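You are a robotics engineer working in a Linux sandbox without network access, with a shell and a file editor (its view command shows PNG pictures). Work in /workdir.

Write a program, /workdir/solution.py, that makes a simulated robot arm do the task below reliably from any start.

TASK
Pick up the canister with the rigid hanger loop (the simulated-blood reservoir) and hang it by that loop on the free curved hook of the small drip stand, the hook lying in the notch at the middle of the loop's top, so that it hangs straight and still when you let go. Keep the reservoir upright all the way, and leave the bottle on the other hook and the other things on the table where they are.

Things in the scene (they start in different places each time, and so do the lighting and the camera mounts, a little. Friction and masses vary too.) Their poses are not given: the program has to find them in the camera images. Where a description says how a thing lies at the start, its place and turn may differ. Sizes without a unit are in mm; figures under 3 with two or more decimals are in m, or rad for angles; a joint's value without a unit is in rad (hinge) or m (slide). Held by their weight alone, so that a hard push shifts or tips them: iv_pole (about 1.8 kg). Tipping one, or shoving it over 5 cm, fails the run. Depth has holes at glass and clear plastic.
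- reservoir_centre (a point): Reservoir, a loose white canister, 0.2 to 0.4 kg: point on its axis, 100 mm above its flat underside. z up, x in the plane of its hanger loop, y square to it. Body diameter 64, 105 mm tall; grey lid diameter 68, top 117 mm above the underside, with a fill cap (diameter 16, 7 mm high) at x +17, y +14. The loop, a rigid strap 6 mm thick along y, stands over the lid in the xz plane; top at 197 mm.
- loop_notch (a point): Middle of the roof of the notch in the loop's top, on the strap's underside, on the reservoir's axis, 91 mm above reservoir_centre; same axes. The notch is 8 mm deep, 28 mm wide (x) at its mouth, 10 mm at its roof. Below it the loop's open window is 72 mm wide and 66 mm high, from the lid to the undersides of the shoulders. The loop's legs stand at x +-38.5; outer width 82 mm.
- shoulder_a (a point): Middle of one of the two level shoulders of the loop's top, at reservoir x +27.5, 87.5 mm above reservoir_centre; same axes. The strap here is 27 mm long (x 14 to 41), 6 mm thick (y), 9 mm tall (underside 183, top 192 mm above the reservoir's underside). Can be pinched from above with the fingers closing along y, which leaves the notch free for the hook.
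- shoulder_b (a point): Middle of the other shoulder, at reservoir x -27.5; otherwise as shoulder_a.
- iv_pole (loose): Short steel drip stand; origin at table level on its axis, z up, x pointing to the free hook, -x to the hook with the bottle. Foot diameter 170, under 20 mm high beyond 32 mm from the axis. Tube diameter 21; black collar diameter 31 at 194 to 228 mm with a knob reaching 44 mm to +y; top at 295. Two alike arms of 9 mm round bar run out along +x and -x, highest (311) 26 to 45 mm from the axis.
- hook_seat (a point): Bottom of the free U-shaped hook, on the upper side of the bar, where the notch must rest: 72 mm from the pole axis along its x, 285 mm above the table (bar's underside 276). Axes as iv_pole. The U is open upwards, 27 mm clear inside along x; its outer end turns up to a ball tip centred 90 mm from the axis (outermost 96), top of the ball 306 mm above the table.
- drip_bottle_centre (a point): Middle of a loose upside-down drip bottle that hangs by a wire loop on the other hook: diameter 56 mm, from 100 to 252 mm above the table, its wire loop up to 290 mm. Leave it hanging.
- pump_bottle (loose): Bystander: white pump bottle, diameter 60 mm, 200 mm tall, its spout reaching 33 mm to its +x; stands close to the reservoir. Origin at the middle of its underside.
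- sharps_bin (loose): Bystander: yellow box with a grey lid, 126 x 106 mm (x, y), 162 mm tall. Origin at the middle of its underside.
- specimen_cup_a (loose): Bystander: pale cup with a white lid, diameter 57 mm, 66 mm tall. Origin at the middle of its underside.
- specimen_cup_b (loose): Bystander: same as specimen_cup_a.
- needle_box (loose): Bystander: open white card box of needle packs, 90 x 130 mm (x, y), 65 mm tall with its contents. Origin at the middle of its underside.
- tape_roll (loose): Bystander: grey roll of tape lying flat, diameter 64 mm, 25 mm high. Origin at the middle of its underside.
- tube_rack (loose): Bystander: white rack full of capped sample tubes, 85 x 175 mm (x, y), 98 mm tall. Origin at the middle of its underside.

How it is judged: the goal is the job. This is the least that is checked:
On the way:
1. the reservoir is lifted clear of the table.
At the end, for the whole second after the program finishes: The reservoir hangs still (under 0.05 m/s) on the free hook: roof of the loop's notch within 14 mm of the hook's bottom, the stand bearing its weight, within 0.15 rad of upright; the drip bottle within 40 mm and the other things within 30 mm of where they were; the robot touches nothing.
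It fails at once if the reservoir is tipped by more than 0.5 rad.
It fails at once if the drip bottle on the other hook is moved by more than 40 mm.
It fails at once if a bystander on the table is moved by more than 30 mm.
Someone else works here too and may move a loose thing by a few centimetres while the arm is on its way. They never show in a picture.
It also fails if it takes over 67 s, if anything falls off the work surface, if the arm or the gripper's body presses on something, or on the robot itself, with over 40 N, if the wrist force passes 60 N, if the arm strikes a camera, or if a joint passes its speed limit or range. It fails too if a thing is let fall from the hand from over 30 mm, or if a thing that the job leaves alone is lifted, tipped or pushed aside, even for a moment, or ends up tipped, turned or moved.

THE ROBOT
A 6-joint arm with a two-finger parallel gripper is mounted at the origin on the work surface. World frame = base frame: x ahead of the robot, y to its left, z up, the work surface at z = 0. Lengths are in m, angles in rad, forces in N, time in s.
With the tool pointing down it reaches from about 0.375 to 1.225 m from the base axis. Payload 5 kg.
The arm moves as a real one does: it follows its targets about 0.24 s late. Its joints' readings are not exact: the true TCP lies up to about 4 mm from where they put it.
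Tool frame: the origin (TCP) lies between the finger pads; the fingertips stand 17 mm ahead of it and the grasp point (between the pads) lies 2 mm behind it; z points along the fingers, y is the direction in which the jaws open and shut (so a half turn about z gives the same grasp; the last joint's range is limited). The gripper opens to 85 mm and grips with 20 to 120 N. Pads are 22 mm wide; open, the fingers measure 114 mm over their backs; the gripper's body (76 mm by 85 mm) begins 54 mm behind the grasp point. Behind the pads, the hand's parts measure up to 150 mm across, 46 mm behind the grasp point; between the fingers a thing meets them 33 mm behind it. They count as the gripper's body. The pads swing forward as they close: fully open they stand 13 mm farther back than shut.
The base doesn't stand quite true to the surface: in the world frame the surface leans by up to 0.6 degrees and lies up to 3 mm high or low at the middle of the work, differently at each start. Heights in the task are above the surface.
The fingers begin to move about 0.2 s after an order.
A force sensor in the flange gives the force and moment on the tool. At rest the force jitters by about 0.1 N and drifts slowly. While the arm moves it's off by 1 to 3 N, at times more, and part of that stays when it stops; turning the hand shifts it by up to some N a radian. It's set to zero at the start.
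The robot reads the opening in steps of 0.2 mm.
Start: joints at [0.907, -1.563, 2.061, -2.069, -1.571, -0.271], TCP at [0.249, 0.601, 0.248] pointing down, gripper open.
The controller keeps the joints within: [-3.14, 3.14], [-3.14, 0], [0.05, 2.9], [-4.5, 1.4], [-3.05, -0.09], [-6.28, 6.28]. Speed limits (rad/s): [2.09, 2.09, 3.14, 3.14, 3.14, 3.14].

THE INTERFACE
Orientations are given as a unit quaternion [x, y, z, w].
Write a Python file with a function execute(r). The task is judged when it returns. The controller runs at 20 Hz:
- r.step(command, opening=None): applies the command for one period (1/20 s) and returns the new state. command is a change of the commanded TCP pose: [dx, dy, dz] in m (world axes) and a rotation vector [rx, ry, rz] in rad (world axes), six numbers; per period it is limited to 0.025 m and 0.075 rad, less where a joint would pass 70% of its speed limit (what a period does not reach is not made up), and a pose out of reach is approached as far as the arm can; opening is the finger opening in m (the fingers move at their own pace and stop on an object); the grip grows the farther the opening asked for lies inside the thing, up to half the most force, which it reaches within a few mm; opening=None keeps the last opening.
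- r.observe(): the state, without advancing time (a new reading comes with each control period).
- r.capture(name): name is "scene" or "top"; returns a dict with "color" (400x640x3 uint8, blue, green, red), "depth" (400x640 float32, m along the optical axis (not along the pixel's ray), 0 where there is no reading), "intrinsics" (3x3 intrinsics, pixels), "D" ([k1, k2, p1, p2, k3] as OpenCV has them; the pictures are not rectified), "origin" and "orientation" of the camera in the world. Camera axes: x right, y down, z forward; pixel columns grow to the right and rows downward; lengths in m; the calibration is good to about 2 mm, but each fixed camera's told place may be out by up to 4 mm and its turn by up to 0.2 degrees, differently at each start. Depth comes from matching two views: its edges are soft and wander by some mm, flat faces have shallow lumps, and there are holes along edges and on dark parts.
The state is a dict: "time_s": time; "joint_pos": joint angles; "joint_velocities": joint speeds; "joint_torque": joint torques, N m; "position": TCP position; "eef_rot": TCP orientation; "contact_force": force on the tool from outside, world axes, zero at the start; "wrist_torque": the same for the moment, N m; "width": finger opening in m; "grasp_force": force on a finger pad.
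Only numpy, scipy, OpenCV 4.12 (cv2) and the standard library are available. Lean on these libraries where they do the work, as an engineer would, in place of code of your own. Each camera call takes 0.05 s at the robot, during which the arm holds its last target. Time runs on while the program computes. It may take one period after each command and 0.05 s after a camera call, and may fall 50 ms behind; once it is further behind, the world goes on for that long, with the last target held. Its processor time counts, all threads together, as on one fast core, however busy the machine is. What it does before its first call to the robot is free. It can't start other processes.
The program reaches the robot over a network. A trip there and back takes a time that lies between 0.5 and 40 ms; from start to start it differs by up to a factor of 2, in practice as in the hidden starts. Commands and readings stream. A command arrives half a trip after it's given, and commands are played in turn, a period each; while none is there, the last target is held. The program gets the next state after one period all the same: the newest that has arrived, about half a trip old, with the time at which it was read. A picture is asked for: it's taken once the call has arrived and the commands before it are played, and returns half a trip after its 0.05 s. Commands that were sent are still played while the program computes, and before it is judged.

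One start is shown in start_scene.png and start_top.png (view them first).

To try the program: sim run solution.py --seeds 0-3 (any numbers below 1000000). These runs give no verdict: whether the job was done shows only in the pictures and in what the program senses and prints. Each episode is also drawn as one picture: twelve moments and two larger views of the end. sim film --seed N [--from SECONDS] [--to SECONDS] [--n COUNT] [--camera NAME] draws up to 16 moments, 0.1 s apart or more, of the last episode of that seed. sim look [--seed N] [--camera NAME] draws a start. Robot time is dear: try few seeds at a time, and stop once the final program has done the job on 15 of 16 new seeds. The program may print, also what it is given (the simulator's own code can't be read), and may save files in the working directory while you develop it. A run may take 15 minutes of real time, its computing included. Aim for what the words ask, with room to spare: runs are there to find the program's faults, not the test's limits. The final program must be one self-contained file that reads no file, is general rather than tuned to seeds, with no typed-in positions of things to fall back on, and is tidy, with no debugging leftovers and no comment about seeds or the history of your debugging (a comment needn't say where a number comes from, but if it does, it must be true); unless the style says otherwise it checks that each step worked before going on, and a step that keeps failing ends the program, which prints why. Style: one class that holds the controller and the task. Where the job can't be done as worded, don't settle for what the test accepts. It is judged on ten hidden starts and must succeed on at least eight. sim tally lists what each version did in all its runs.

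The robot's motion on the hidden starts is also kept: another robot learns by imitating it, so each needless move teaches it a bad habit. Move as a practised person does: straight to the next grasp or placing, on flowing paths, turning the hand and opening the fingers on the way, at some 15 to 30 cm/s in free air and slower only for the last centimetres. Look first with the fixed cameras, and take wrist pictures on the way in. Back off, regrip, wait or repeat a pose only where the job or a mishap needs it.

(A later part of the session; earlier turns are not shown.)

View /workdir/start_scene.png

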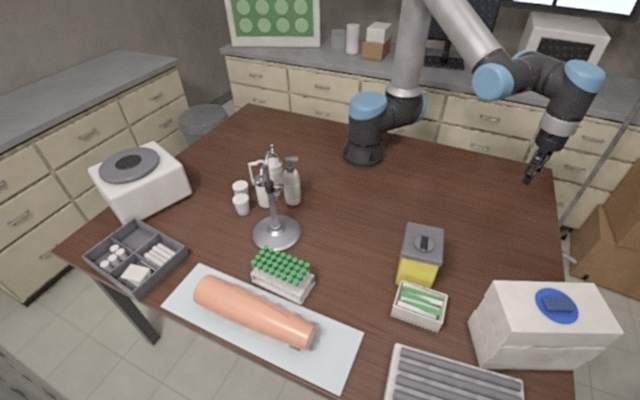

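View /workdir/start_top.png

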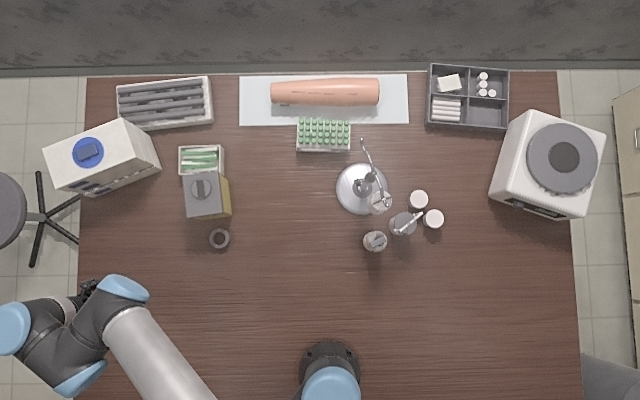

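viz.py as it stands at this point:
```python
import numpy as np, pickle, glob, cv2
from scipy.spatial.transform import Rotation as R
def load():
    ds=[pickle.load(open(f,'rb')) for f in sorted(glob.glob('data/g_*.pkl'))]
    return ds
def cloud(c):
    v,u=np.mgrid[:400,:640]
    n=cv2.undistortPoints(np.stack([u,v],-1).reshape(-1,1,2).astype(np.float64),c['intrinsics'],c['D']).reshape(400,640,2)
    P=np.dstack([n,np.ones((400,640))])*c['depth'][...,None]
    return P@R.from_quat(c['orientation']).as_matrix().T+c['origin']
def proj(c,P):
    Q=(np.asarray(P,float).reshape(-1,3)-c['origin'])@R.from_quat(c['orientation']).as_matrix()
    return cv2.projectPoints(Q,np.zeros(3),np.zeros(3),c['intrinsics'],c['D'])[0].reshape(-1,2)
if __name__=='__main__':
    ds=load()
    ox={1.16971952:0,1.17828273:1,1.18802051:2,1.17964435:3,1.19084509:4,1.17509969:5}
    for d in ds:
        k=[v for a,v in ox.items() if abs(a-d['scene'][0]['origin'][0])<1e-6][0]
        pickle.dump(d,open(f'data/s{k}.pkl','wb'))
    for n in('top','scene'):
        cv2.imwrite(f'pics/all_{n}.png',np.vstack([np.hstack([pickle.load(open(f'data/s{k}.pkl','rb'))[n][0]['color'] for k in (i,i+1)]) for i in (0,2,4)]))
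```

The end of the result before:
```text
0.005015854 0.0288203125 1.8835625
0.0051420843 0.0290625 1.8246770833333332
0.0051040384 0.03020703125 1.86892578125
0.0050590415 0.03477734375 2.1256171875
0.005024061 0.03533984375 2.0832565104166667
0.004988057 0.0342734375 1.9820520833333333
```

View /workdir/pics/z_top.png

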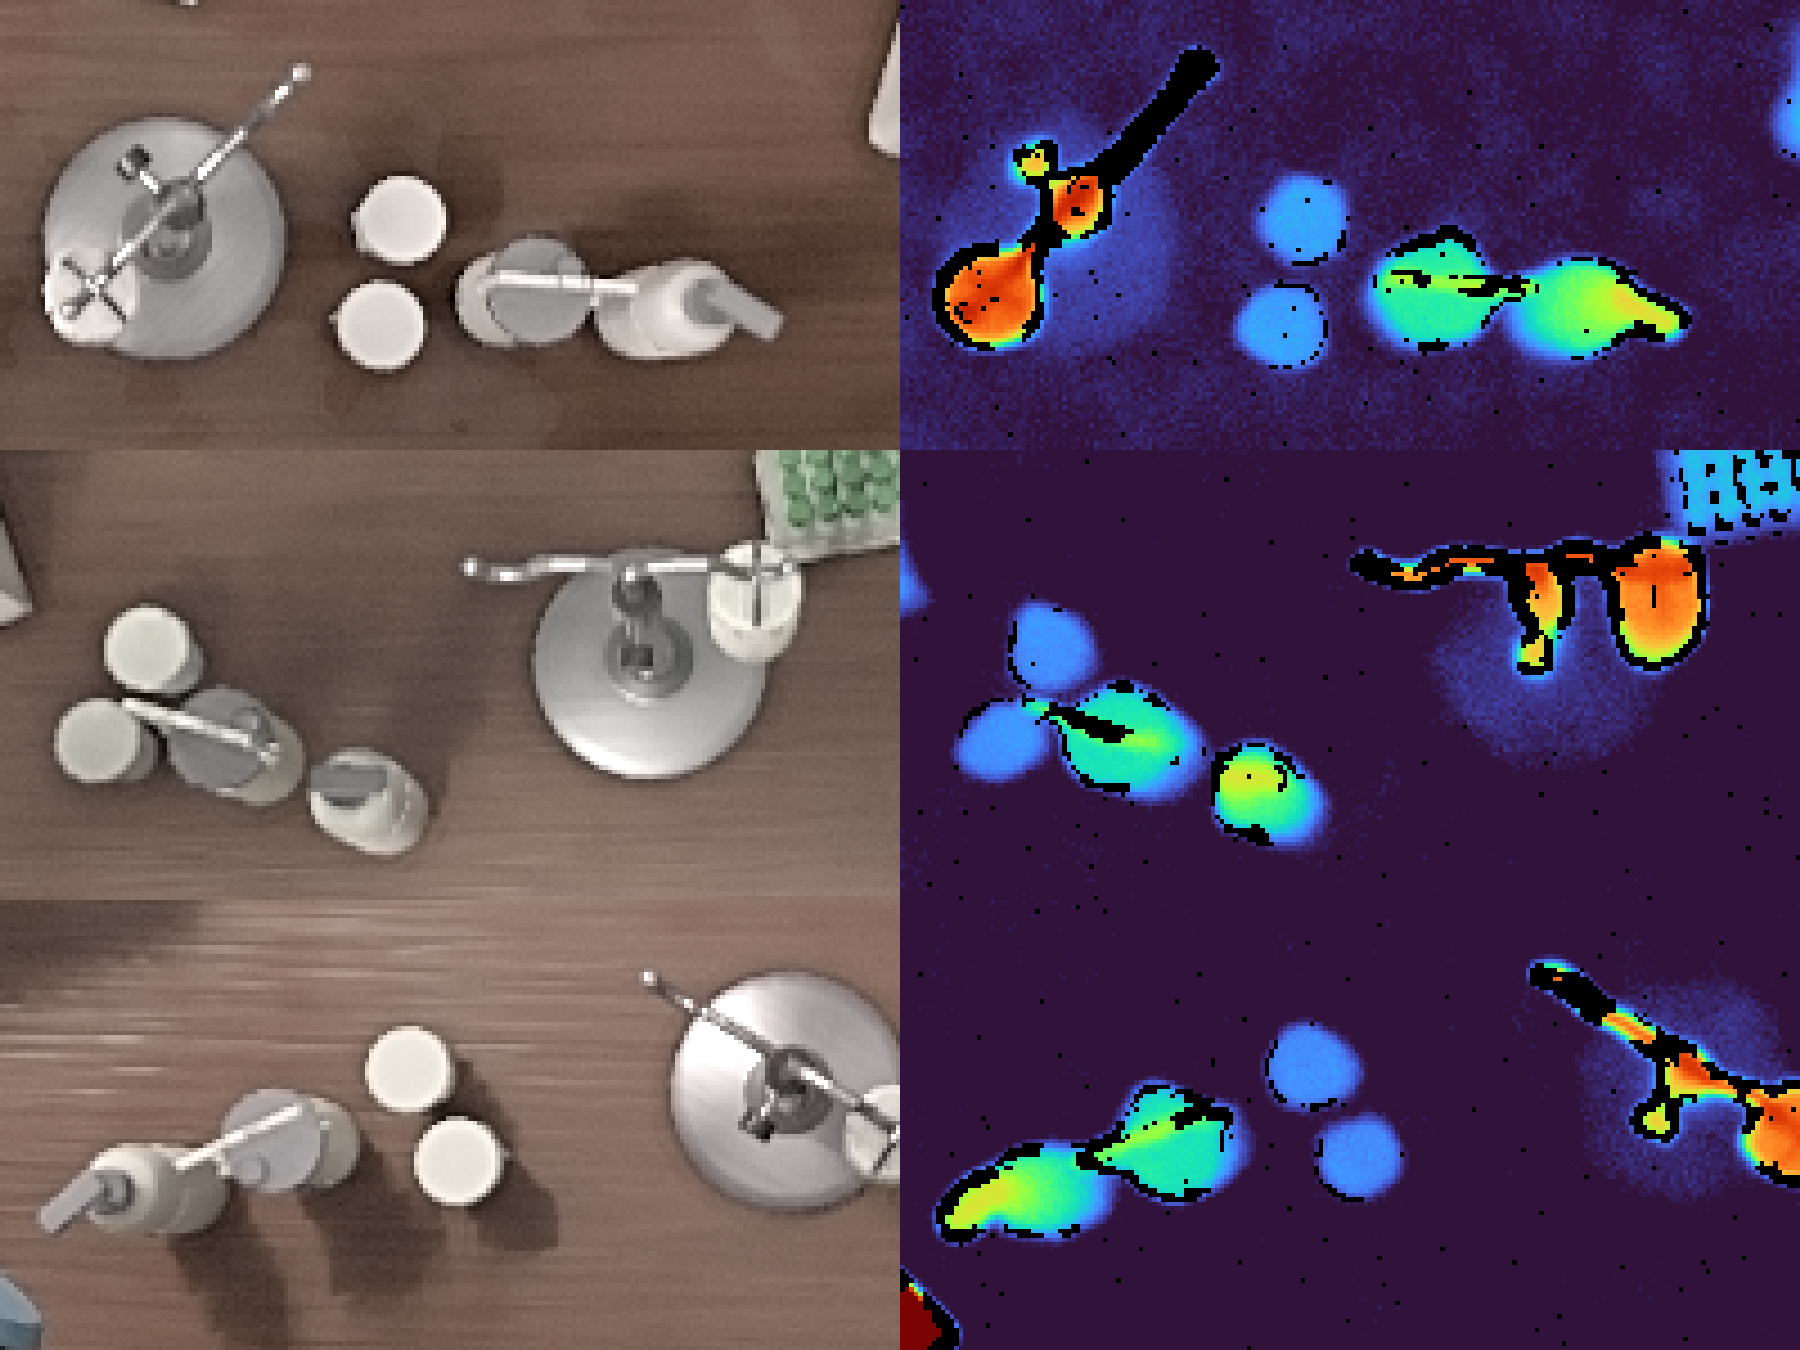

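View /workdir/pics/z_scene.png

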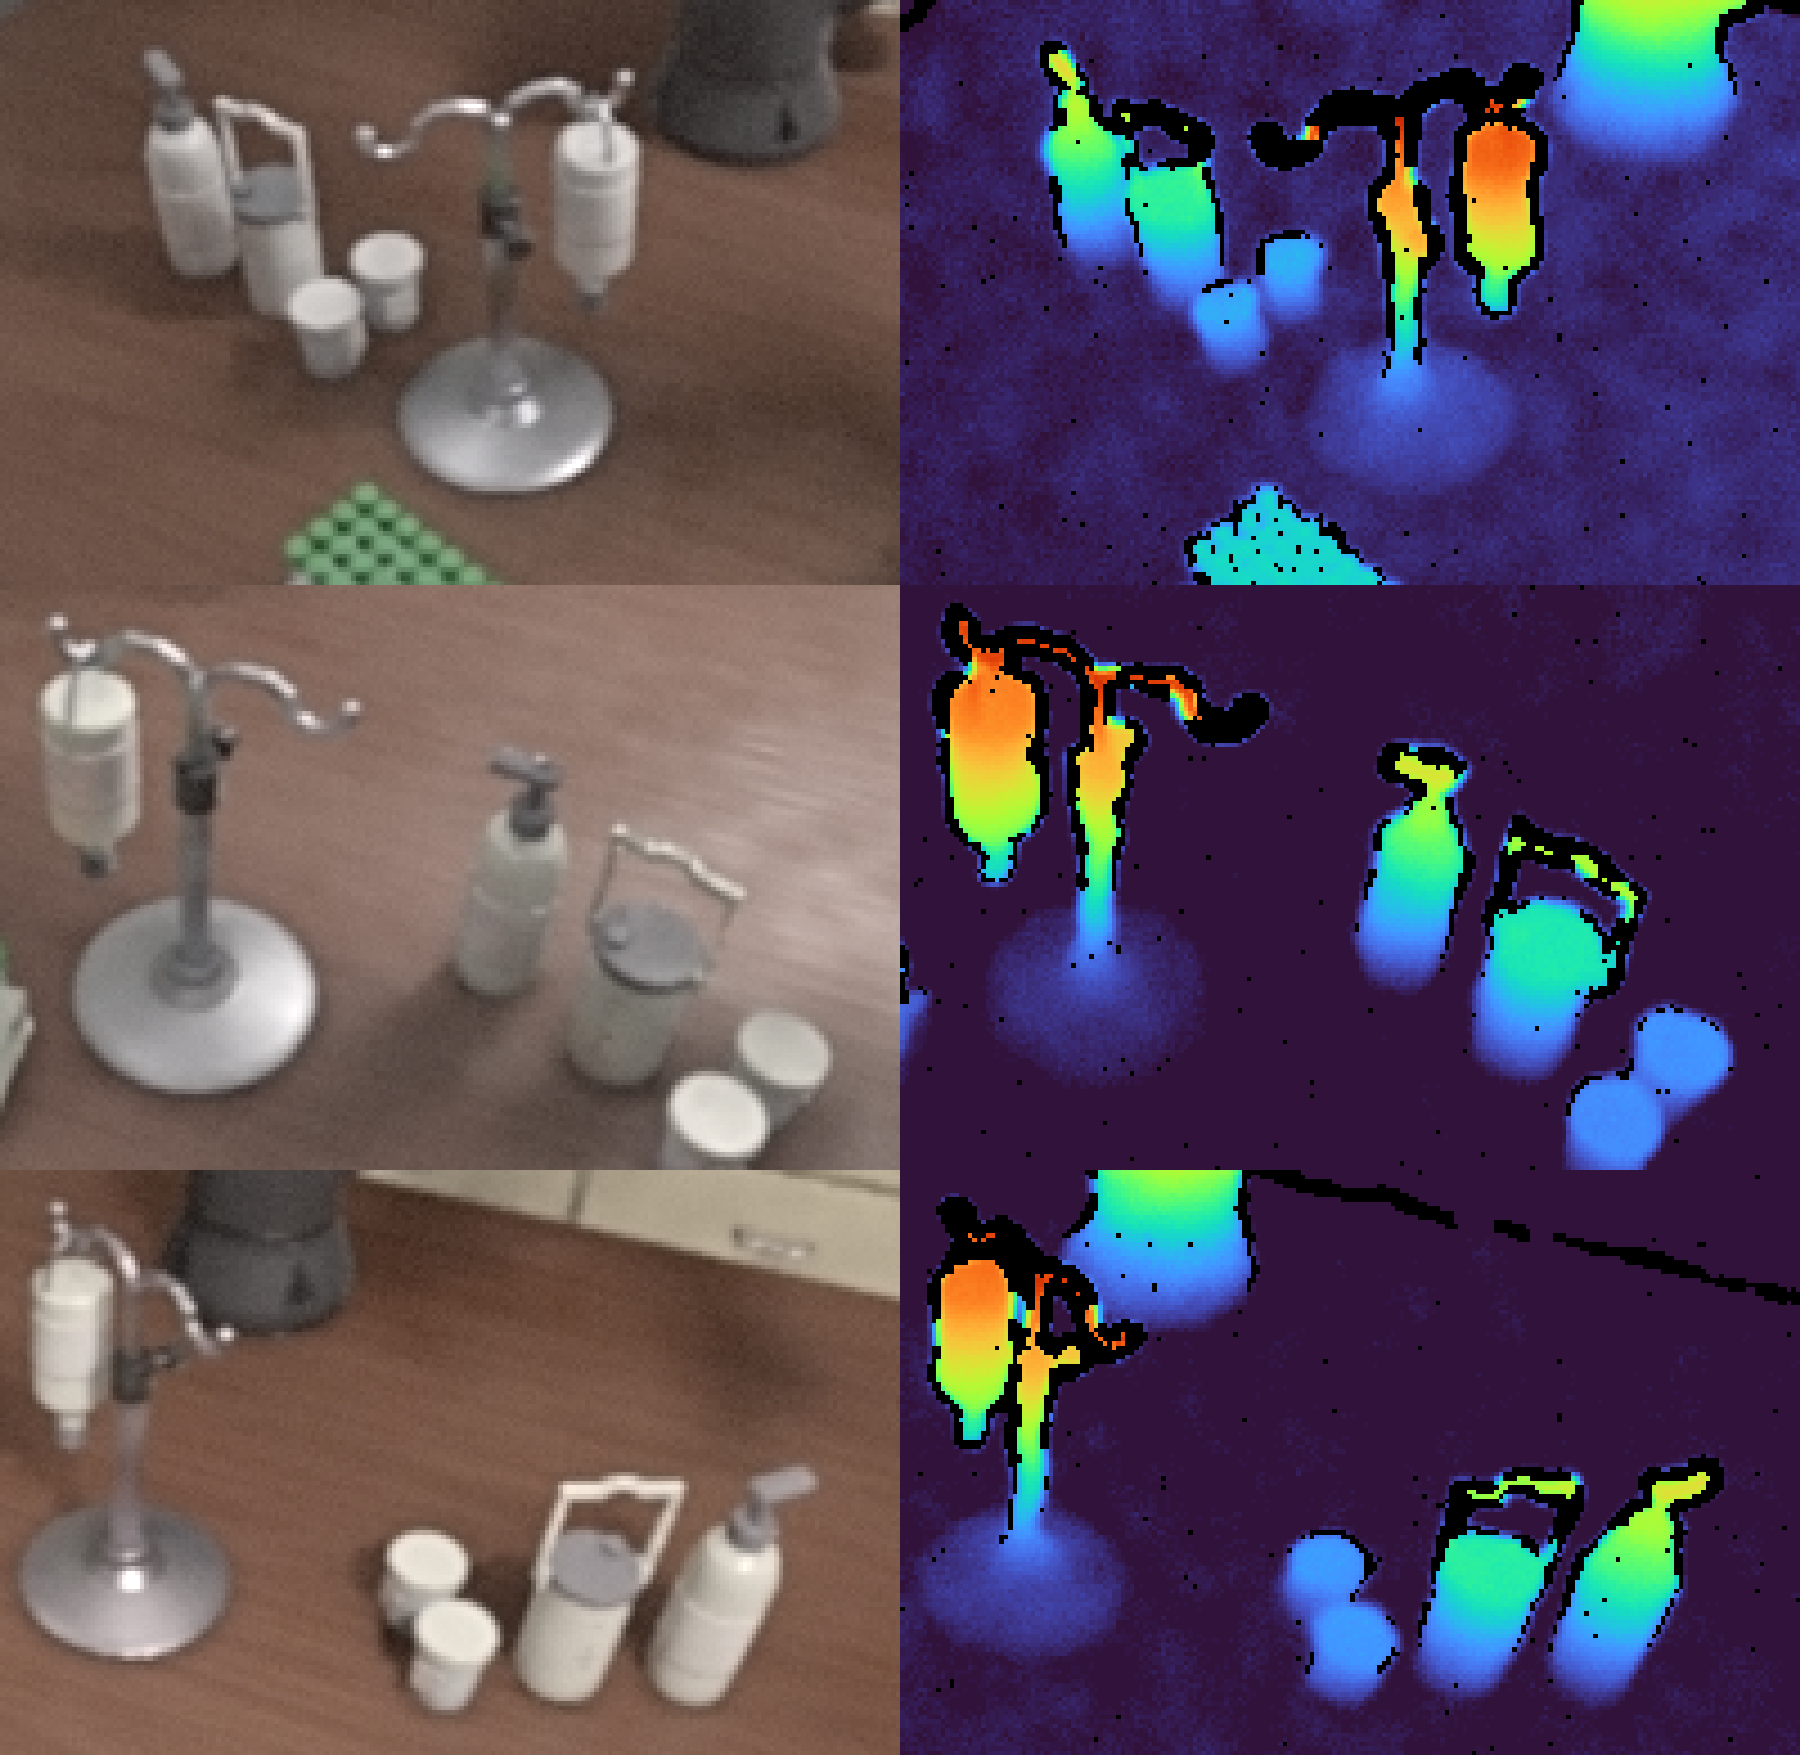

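```bash
cd /workdir; cat > v3.py <<'E'
from viz import *
rows=[]
for k in range(6):
    d=pickle.load(open(f'data/s{k}.pkl','rb'))
    ims=[]
    for n in('top','scene'):
        c=d[n][0];P=cloud(c);Q=P[(c['depth']>0)]
        Q=Q[(Q[:,0]>.2)&(Q[:,0]<.8)&(abs(Q[:,1])<.55)&(abs(Q[:,2])<.025)]
        A=np.c_[Q[:,0]-.55,Q[:,1],np.ones(len(Q))];m=np.ones(len(Q),bool)
        for t in(.01,.006,.005,.005):
            p=np.linalg.lstsq(A[m],Q[m,2],rcond=None)[0];e=Q[:,2]-A@p;m=abs(e)<t
        print(k,n,np.round([np.degrees(p[0]),np.degrees(p[1]),p[2]*1e3,e[m].std()*1e3],2))
        res=P[...,2]-(p[0]*(P[...,0]-.55)+p[1]*P[...,1]+p[2])
        ims.append(cv2.applyColorMap(np.clip(128+res*1e3*16,0,255).astype(np.uint8),cv2.COLORMAP_TURBO))
    rows.append(np.hstack(ims))
cv2.imwrite('pics/res.png',np.vstack(rows[:3]))
# side view of stand, rectified on the pole's plane
E
python3 v3.py; sim look --seed 1 --camera nope
```

View /workdir/pics/res.png

```text
0 top [-0.03  0.4   5.36  2.49]
0 scene [-0.29  0.45  7.92  2.19]
1 top [-0.45  0.15 -6.19  2.51]
1 scene [-0.44  0.07 -5.23  2.19]
2 top [0.23 0.41 1.97 2.49]
2 scene [  0.14   0.6  -10.03   2.23]
3 top [ 0.61  0.02 -5.34  2.51]
3 scene [0.58 0.1  1.7  2.17]
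4 top [-0.31 -0.11  3.77  2.5 ]
4 scene [-0.38 -0.09  7.34  2.2 ]
5 top [ 0.03  0.52 -2.33  2.48]
5 scene [-0.08  0.4  -1.35  2.2 ]
refused: cameras: scene, top
```

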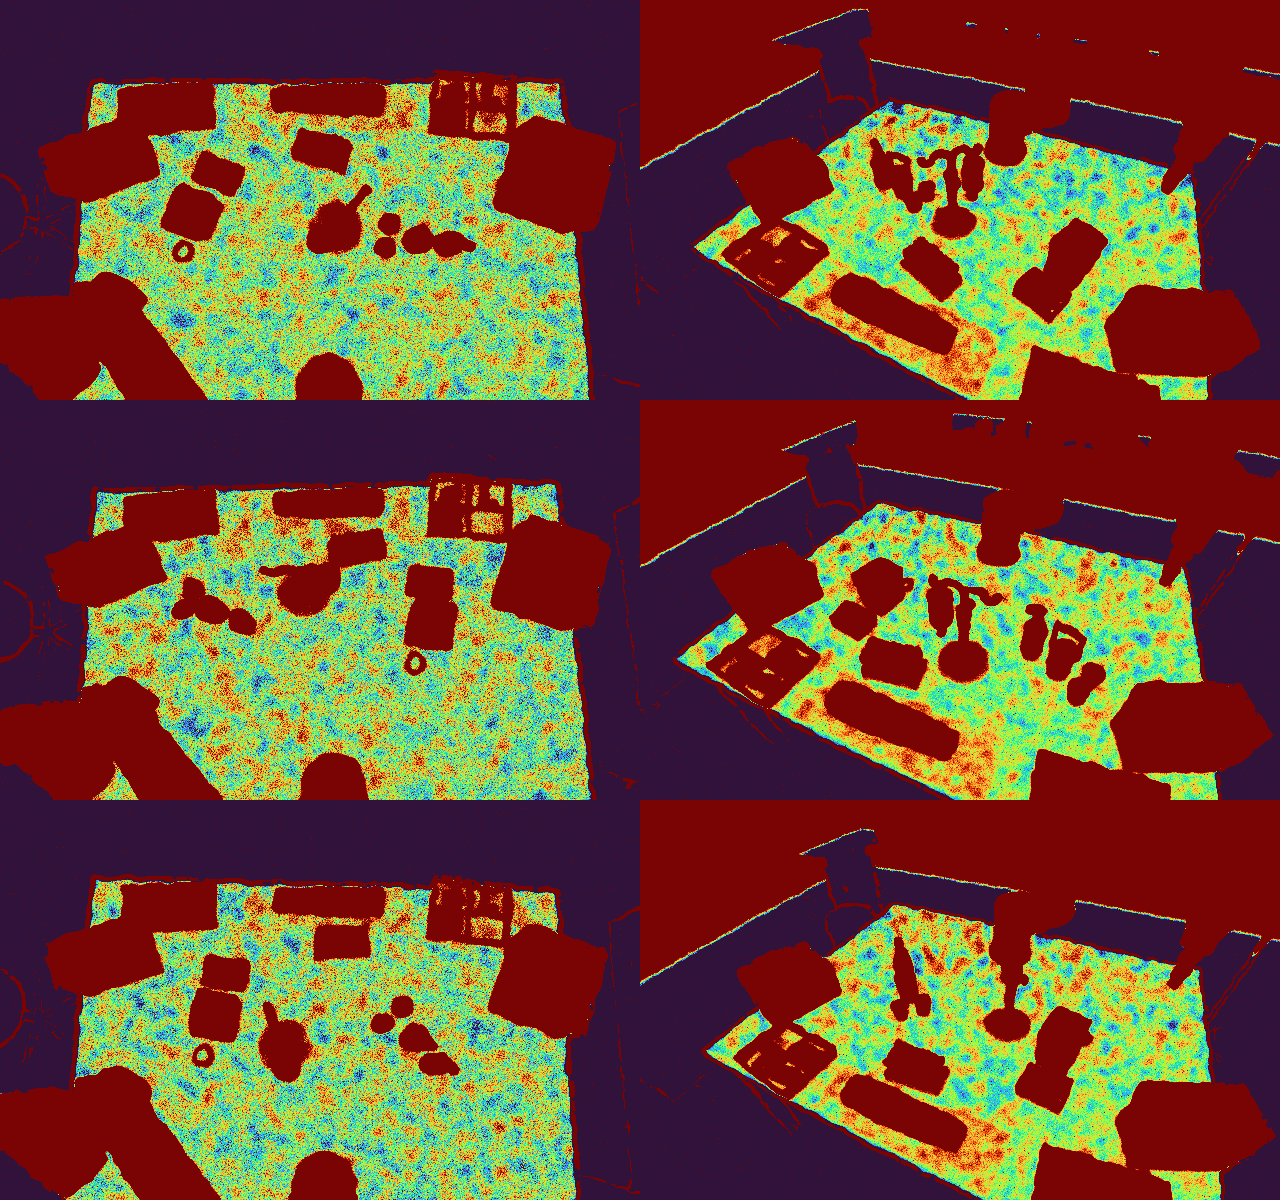

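```bash
cd /workdir; cat > percep.py <<'E'
import itertools
from collections import namedtuple

import cv2
import numpy as np
from scipy.interpolate import CubicSpline
from scipy.spatial.transform import Rotation

cv2.setNumThreads(1)
UP = np.array([0.0, 0.0, 1.0])
WORK_CENTRE = np.array([0.55, 0.0, 0.0])
View = namedtuple("View", "color depth K R origin")

def heading(yaw):
    return np.stack([np.cos(yaw), np.sin(yaw), np.zeros_like(yaw)], -1)

def ring(radius, z, n):
    return radius * heading(np.arange(n) * 2 * np.pi / n) + z * UP

class P:
    def __init__(s, d):
        s.maps={}; s.shift={}; s.scale={}
        shots={n:d[n][0] for n in('top','scene')}
        s.level=Rotation.identity()
        for n in shots: s.shift[n]=np.zeros(3); s.scale[n]=1
        views={n:s.view(n,c) for n,c in shots.items()}
        planes={n:s.plane(v) for n,v in views.items()}
        slope=np.mean([p[:2] for p in planes.values()],0)
        s.level=Rotation.from_rotvec([-slope[1],slope[0],0])
        for n,v in views.items():
            s.scale[n]=v.origin[2]/(v.origin[2]-planes[n][2])
        s.views={n:s.view(n,c) for n,c in shots.items()}
    def view(s,name,shot):
        K=shot['intrinsics']
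        if name not in s.maps:
            s.maps[name]=cv2.initUndistortRectifyMap(K,shot['D'],None,K,shot['depth'].shape[::-1],cv2.CV_32FC1)
        color=cv2.remap(shot['color'],*s.maps[name],cv2.INTER_CUBIC).astype(np.float32)
        depth=cv2.remap(shot['depth'],*s.maps[name],cv2.INTER_NEAREST)*np.float32(s.scale[name])
        return View(color,depth,K,(s.level*Rotation.from_quat(shot['orientation'])).as_matrix(),s.level.apply(shot['origin']-WORK_CENTRE)+WORK_CENTRE+s.shift[name])
    def cloud(s,v,stride):
        row,col=np.mgrid[:v.depth.shape[0]:stride,:v.depth.shape[1]:stride]
        d=v.depth[::stride,::stride]
        return (np.dstack([col*d,row*d,d])[d>0])@(v.R@np.linalg.inv(v.K)).T+v.origin
    def plane(s,v):
        p=s.cloud(v,3)-WORK_CENTRE
        p=p[(abs(p)<[.3,.55,.025]).all(1)]
        A=np.c_[p[:,:2],np.ones(len(p))]; c=np.array([0,0,np.median(p[:,2])])
        for tol in(.012,.007,.005,.005):
            m=abs(A@c-p[:,2])<tol
            c=np.linalg.lstsq(A[m],p[m,2],rcond=None)[0]
        return c

def project(v,pts):
    q=(pts-v.origin).astype(np.float32)@(v.K@v.R.T).T.astype(np.float32)
    return q[...,:2]/q[...,2:],q[...,2]
def sample(img,uv,mode=cv2.INTER_LINEAR):
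    return cv2.remap(img,uv.astype(np.float32),None,mode)
def gap(v,pts):
    uv,z=project(v,pts)
    d=sample(v.depth,uv,cv2.INTER_NEAREST)
    return np.where(d>0,d-z,np.nan)

# (radius, z0, z1) walls; (radius, z) discs; (radius,z) free rings
RES=dict(walls=[(.032,.03,.10)],discs=[(.024,.117)],free=[(.05,.117),(.02,.15)])
BOTTLE=dict(walls=[(.028,.15,.24)],discs=[(.016,.252)],free=[(.048,.22),(.02,.06)])
POLE=dict(walls=[(.0105,.05,.18),(.0155,.2,.222)],discs=[(.06,.014)],free=[(.03,.1)])
def depth_score(v,shape,places):
    """places (M,3)"""
    sight=v.origin-places; dist=np.linalg.norm(sight,axis=1,keepdims=True)
    az=np.arctan2(sight[:,1],sight[:,0]); side=np.hypot(sight[:,0],sight[:,1])/dist[:,0]
    pts=[];w=[]
    for r,z0,z1 in shape['walls']:
        for z in np.linspace(z0,z1,4):
            for a in ((-.7,0,.7) if r>.02 else (0,)):
                pts.append(places+r*heading(az+a)+z*UP); w.append(side>.45)
    for r,z in shape['discs']:
        for p in np.vstack([ring(r,z,10),ring(r/2,z,4)]):
            pts.append(places+p); w.append(np.ones(len(places),bool))
    g=gap(v,np.stack(pts,1)); w=np.stack(w,1)
    on=np.nan_to_num(np.where(g<0,np.clip(1-(g/.018)**2,0,1),np.clip(1-(g/.018)**2,-1,1)))
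    free=np.vstack([ring(r,z,10) for r,z in shape['free']])
    g=gap(v,places[:,None]+free)
    return (on*w).sum(1)-np.nan_to_num(np.clip(1-(g/.018)**2,0,1)).sum(1)

def grid(centre,*axes):
    return np.asarray(centre)+np.stack(np.meshgrid(*axes,indexing='ij'),-1).reshape(-1,len(axes))
def span(half,step):
    n=round(half/step); return np.arange(-n,n+1)*step
def best(poses,score):
    sc=score(poses); i=np.argmax(sc); return poses[i],sc[i]

def polyline(corners,step=.006):
    c=np.array(corners,float)/1e3
    s=np.r_[0,np.cumsum(np.linalg.norm(np.diff(c,axis=0),axis=1))]
    t=np.arange(step/2,s[-1],step)
    at=lambda t:np.stack([np.interp(t,s,c[:,0]),0*t,np.interp(t,s,c[:,1])],1)
    return at(t),at(t+.001)-at(t-.001)
ARM=[(8,295),(17,302),(26,306),(36,307),(45,305),(52,299)]+[(72-18*np.cos(a),298.5-18*np.sin(a)) for a in np.linspace(.4,np.pi,9)]+[(90,303)]
def mirrored(c):
    p,t=polyline(c,.004); f=np.array([-1,1,1])
    return np.vstack([p,p*f]),np.vstack([t,t*f])
STAND_LINES=dict(bars=[(mirrored(ARM),.0045)],rims=[(.085,.004,60,False)],sides=[(.0105,.05,.185),(.0155,.198,.224)])
RES_LINES=dict(bars=[(mirrored([(0,195),(6,195),(14,189),(40,189)]),.0035),(mirrored([(38.5,120),(38.5,183)]),.003)],rims=[(.034,.115,36,False),(.032,.002,30,True)],sides=[(.032,.01,.1)])

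def probes(v,model,poses):
    """returns pts (M,N,3), tangents, halfwidth (N)"""
    base=poses[:,None,:3]; M=len(poses)
    Rz=Rotation.from_euler('z',poses[:,3:4]).as_matrix().transpose(0,2,1)
    sight=v.origin-poses[:,:3].mean(0); az=np.arctan2(sight[1],sight[0])
    ep=[];et=[]
    for r,z,n,near in model['rims']:
        p=ring(r,z,n); 
        if near: p=p[p@heading(az)>0.2*r]
        ep.append(p); et.append(np.cross(UP,p))
    for r,z0,z1 in model['sides']:
        if np.hypot(*sight[:2])>.25*sight[2]:
          for a in(-1,1):
            zs=np.arange(z0,z1,.008)
            ep.append(r*heading(az+a*np.pi/2)+zs[:,None]*UP); et.append(np.tile(UP,(len(zs),1)))
    ep=np.vstack(ep); et=np.vstack(et)
    bp=np.vstack([b[0][0] for b in model['bars']]); bt=np.vstack([b[0][1] for b in model['bars']])
    hw=np.concatenate([np.full(len(b[0][0]),b[1]) for b in model['bars']])
    et=et/np.linalg.norm(et,axis=1,keepdims=True); bt=bt/np.linalg.norm(bt,axis=1,keepdims=True)
    return (base+ep,np.broadcast_to(et,(M,)+et.shape)),(base+bp@Rz,bt@Rz),hw

def across(v,p,t):
    uv,z=project(v,p); d=(project(v,p+.002*t)[0]-uv)*(z/(.002*v.K[0,0]))[...,None]
    L=np.linalg.norm(d,axis=-1); n=d[...,::-1]*[1,-1]/np.maximum(L,1e-6)[...,None]
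    seen=np.nanmean(np.where(gap(v,p)<-.03,0,1),0)>.5 if len(p)>1 else ~(gap(v,p)[0]<-.03)
    return uv,n,z,np.minimum(L,1)*seen
def edge_score(v,model,poses,parts=False):
    (ep,et),(bp,bt),hw=probes(v,model,poses)
    uv,n,z,we=across(v,ep,et)
    e=np.linalg.norm(sample(v.color,uv+.8*n)-sample(v.color,uv-.8*n),axis=-1)
    uv,n,z,wb=across(v,bp,bt)
    o=n*(hw*v.K[0,0]/z+1.0)[...,None]
    c=sample(v.color,uv); l=c-sample(v.color,uv+o); r=c-sample(v.color,uv-o)
    b=np.sqrt(np.maximum((l*r).sum(-1),0))
    se=(we*e/(e+60)).sum(1); sb=(wb*b/(b+60)).sum(1)
    if parts: return se/we.sum(1),sb/wb.sum(1),we.sum(1),wb.sum(1)
    return se+sb
def refine(views,model,pose,step=.003,turn=.06):
    for k in(1,.4,.15):
        pose,sc=best(grid(pose,span(2,1)*step*k,span(2,1)*step*k,[0],span(2,1)*turn*k),lambda p:sum(edge_score(v,model,p) for v in views))
    return pose
def find_res(views,c,hx,hy):
    f=lambda p:sum(depth_score(v,RES,p) for v in views)
    p,_=best(grid(c,span(hx,.012),span(hy,.012),[0]),f)
    p,sc=best(grid(p,span(.012,.003),span(.012,.003),[0]),f)
    pose,_=best(grid(np.r_[p,0],span(.003,.003),span(.003,.003),[0],np.arange(0,np.pi,.1)),lambda p:sum(edge_score(v,RES_LINES,p) for v in views))
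    return refine(views,RES_LINES,pose,.002),sc,p
def find_stand(views,c,hx,hy):
    f=lambda p:sum(depth_score(v,BOTTLE,p) for v in views)
    p,_=best(grid(c,span(hx,.012),span(hy,.012),[0]),f)
    p,sc=best(grid(p,span(.012,.003),span(.012,.003),[0]),f)
    poses=grid(np.r_[p,0],[0],[0],[0],np.arange(0,2*np.pi,.06)); poses[:,:3]+=.072*heading(poses[:,3])
    pose,sc2=best(poses,lambda p:sum(depth_score(v,POLE,p[:,:3]) for v in views))
    return refine(views,STAND_LINES,pose),(sc,sc2),pose
def draw(v,model,pose,S=6,H=60):
    (ep,et),(bp,bt),hw=probes(v,model,pose[None])
    c=project(v,pose[None,:3]+[0,0,.14])[0][0].astype(int)-H
    im=cv2.warpAffine(v.color,np.float32([[S,0,-c[0]*S],[0,S,-c[1]*S]]),(2*H*S,2*H*S),flags=cv2.INTER_CUBIC).clip(0,255).astype(np.uint8)
    for p,col in((ep,(0,255,0)),(bp,(0,0,255))):
        for u in project(v,p)[0][0]: cv2.circle(im,tuple(np.round((u-c)*S).astype(int)),1,col,-1)
    return im
if __name__=='__main__':
    import pickle,time
    np.set_printoptions(precision=1,suppress=True)
    rows=[]
    for k in range(6):
        t=time.time();s=P(pickle.load(open(f'data/s{k}.pkl','rb')));V=list(s.views.values());t1=time.time()
        r,sc,p=find_res(V,WORK_CENTRE,.3,.55);t2=time.time(); st,sc2,p2=find_stand(V,WORK_CENTRE,.3,.55);t3=time.time()
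        u=[1e3,1e3,1e3,57.3]
        print(k,'res',r*u,sc,(p-r[:3])*1e3,'stand',st*u,sc2,(p2-st)*u,np.array([t1-t,t2-t1,t3-t2])*1e3)
        row=[]
        for v in V:
            a=refine([v],RES_LINES,r);b=refine([v],STAND_LINES,st)
            print('    ',(a-r)*u,(b-st)*u,np.ravel(edge_score(v,RES_LINES,a[None],1))*[100,100,1,1],np.ravel(edge_score(v,STAND_LINES,b[None],1))*[100,100,1,1])
            row+=[draw(v,RES_LINES,a,6,40),draw(v,STAND_LINES,b,4,60)]
        rows.append(np.hstack(row))
    cv2.imwrite('pics/f0.png',np.vstack(rows[:3]));cv2.imwrite('pics/f1.png',np.vstack(rows[3:]))
E
python3 percep.py
```

View /workdir/pics/f0.png

View /workdir/pics/f1.png

```text
0 res [ 433.2 -259.5    0.    88.8] 26.820335 [-6.2 -1.5  0. ] stand [462.1 -32.    0.  315.3] (np.float32(20.593935), np.float32(22.882294)) [ 1.2 -5.2  0.  -9.3] [75.4 92.7 73.9]
     [ 0.  -1.2  0.  -0.9] [9.3 9.3 0.  0.7] [62.7 67.  47.8 29.2] [37.2 49.5 54.9 41.2]
     [-9.3 -5.1  0.   5.2] [-0.5 -0.4  0.   0. ] [36.2 38.4 53.6 45.7] [39.1 61.5 79.2 51.1]
1 res [529.8 368.1   0.   71.1] 33.00543 [ 2.2 -5.1  0. ] stand [596.7  83.5   0.   88.9] (np.float32(27.617847), np.float32(26.654408)) [-2.2  0.5  0.   4. ] [69.7 88.4 65.7]
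     [-1.6  0.5  0.  -1.4] [-1.4  4.2  0.   0.5] [50.7 70.2 51.9 30.7] [66.5 67.  46.6 42.7]
     [ 3.  -6.   0.   2.2] [ 2.2 -1.9  0.  -0.5] [27.2 42.7 59.8 43.9] [48.3 52.1 78.7 49.1]
2 res [ 444.2 -263.1    0.    48.8] 30.075134 [0.8 5.1 0. ] stand [418.  134.1   0.   16.7] (np.float32(12.535091), np.float32(20.931313)) [4.4 5.3 0.  4. ] [42.1 56.3 48.1]
     [ 1.2 -0.7  0.  -4.3] [ 0.7 -0.8  0.   1.4] [60.4 72.7 47.7 30.1] [63.  63.2 53.  41.4]
     [-4.4  4.2  0.  -4.8] [-2.1 -0.8  0.  -2.9] [43.8 26.7 52.1 38.7] [35.5 47.1 82.9 33.9]
3 res [393.5 373.5   0.  116. ] 33.3447 [3.5 1.5 0. ] stand [439.9  37.    0.   60.3] (np.float32(27.469639), np.float32(26.315853)) [0.  2.6 0.  1.5] [38.2 63.  49.2]
     [ 0.  -1.2  0.   2.8] [-0.9 -2.3  0.  -0.5] [55.2 56.8 53.6 30.3] [51.1 61.1 54.  41.4]
     [ 0.   1.2  0.  -0.9] [1.2 1.2 0.  0. ] [51.2 66.3 60.3 45.7] [34.4 55.1 80.6 43.6]
4 res [523.  270.    0.   88.5] 29.966772 [0. 0. 0.] stand [520. -39.   0. 306.] (np.float32(23.743906), np.float32(23.496185)) [-9.3 -0.8  0.  -3.4] [37.6 54.  44.9]
     [-0.4  0.   0.  -0.5] [2.2 2.6 0.  4. ] [48.4 63.  47.6 29. ] [53.5 59.9 52.8 41.3]
     [-7.6 -1.2  0.  -6.2] [-2.6 -0.3  0.   2.6] [31.9 34.9 59.5 43.9] [45.1 42.4 79.  52. ]
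5 res [ 593.9 -229.5    0.   166.7] 33.496513 [ 4.1 -1.5  0. ] stand [465.  141.5   0.    2.4] (np.float32(19.287563), np.float32(26.21196)) [-2.  -3.5  0.  -2.4] [36.2 57.8 45. ]
     [-0.8  1.2  0.  -0.5] [0. 0. 0. 0.] [63.4 66.7 54.1 30.2] [50.7 51.9 48.9 41.4]
     [ 0.8 -1.8  0.  -0.9] [-1.2 -1.2  0.  -1.9] [51.9 65.2 59.7 44.4] [43.8 45.9 80.7 36.3]
```

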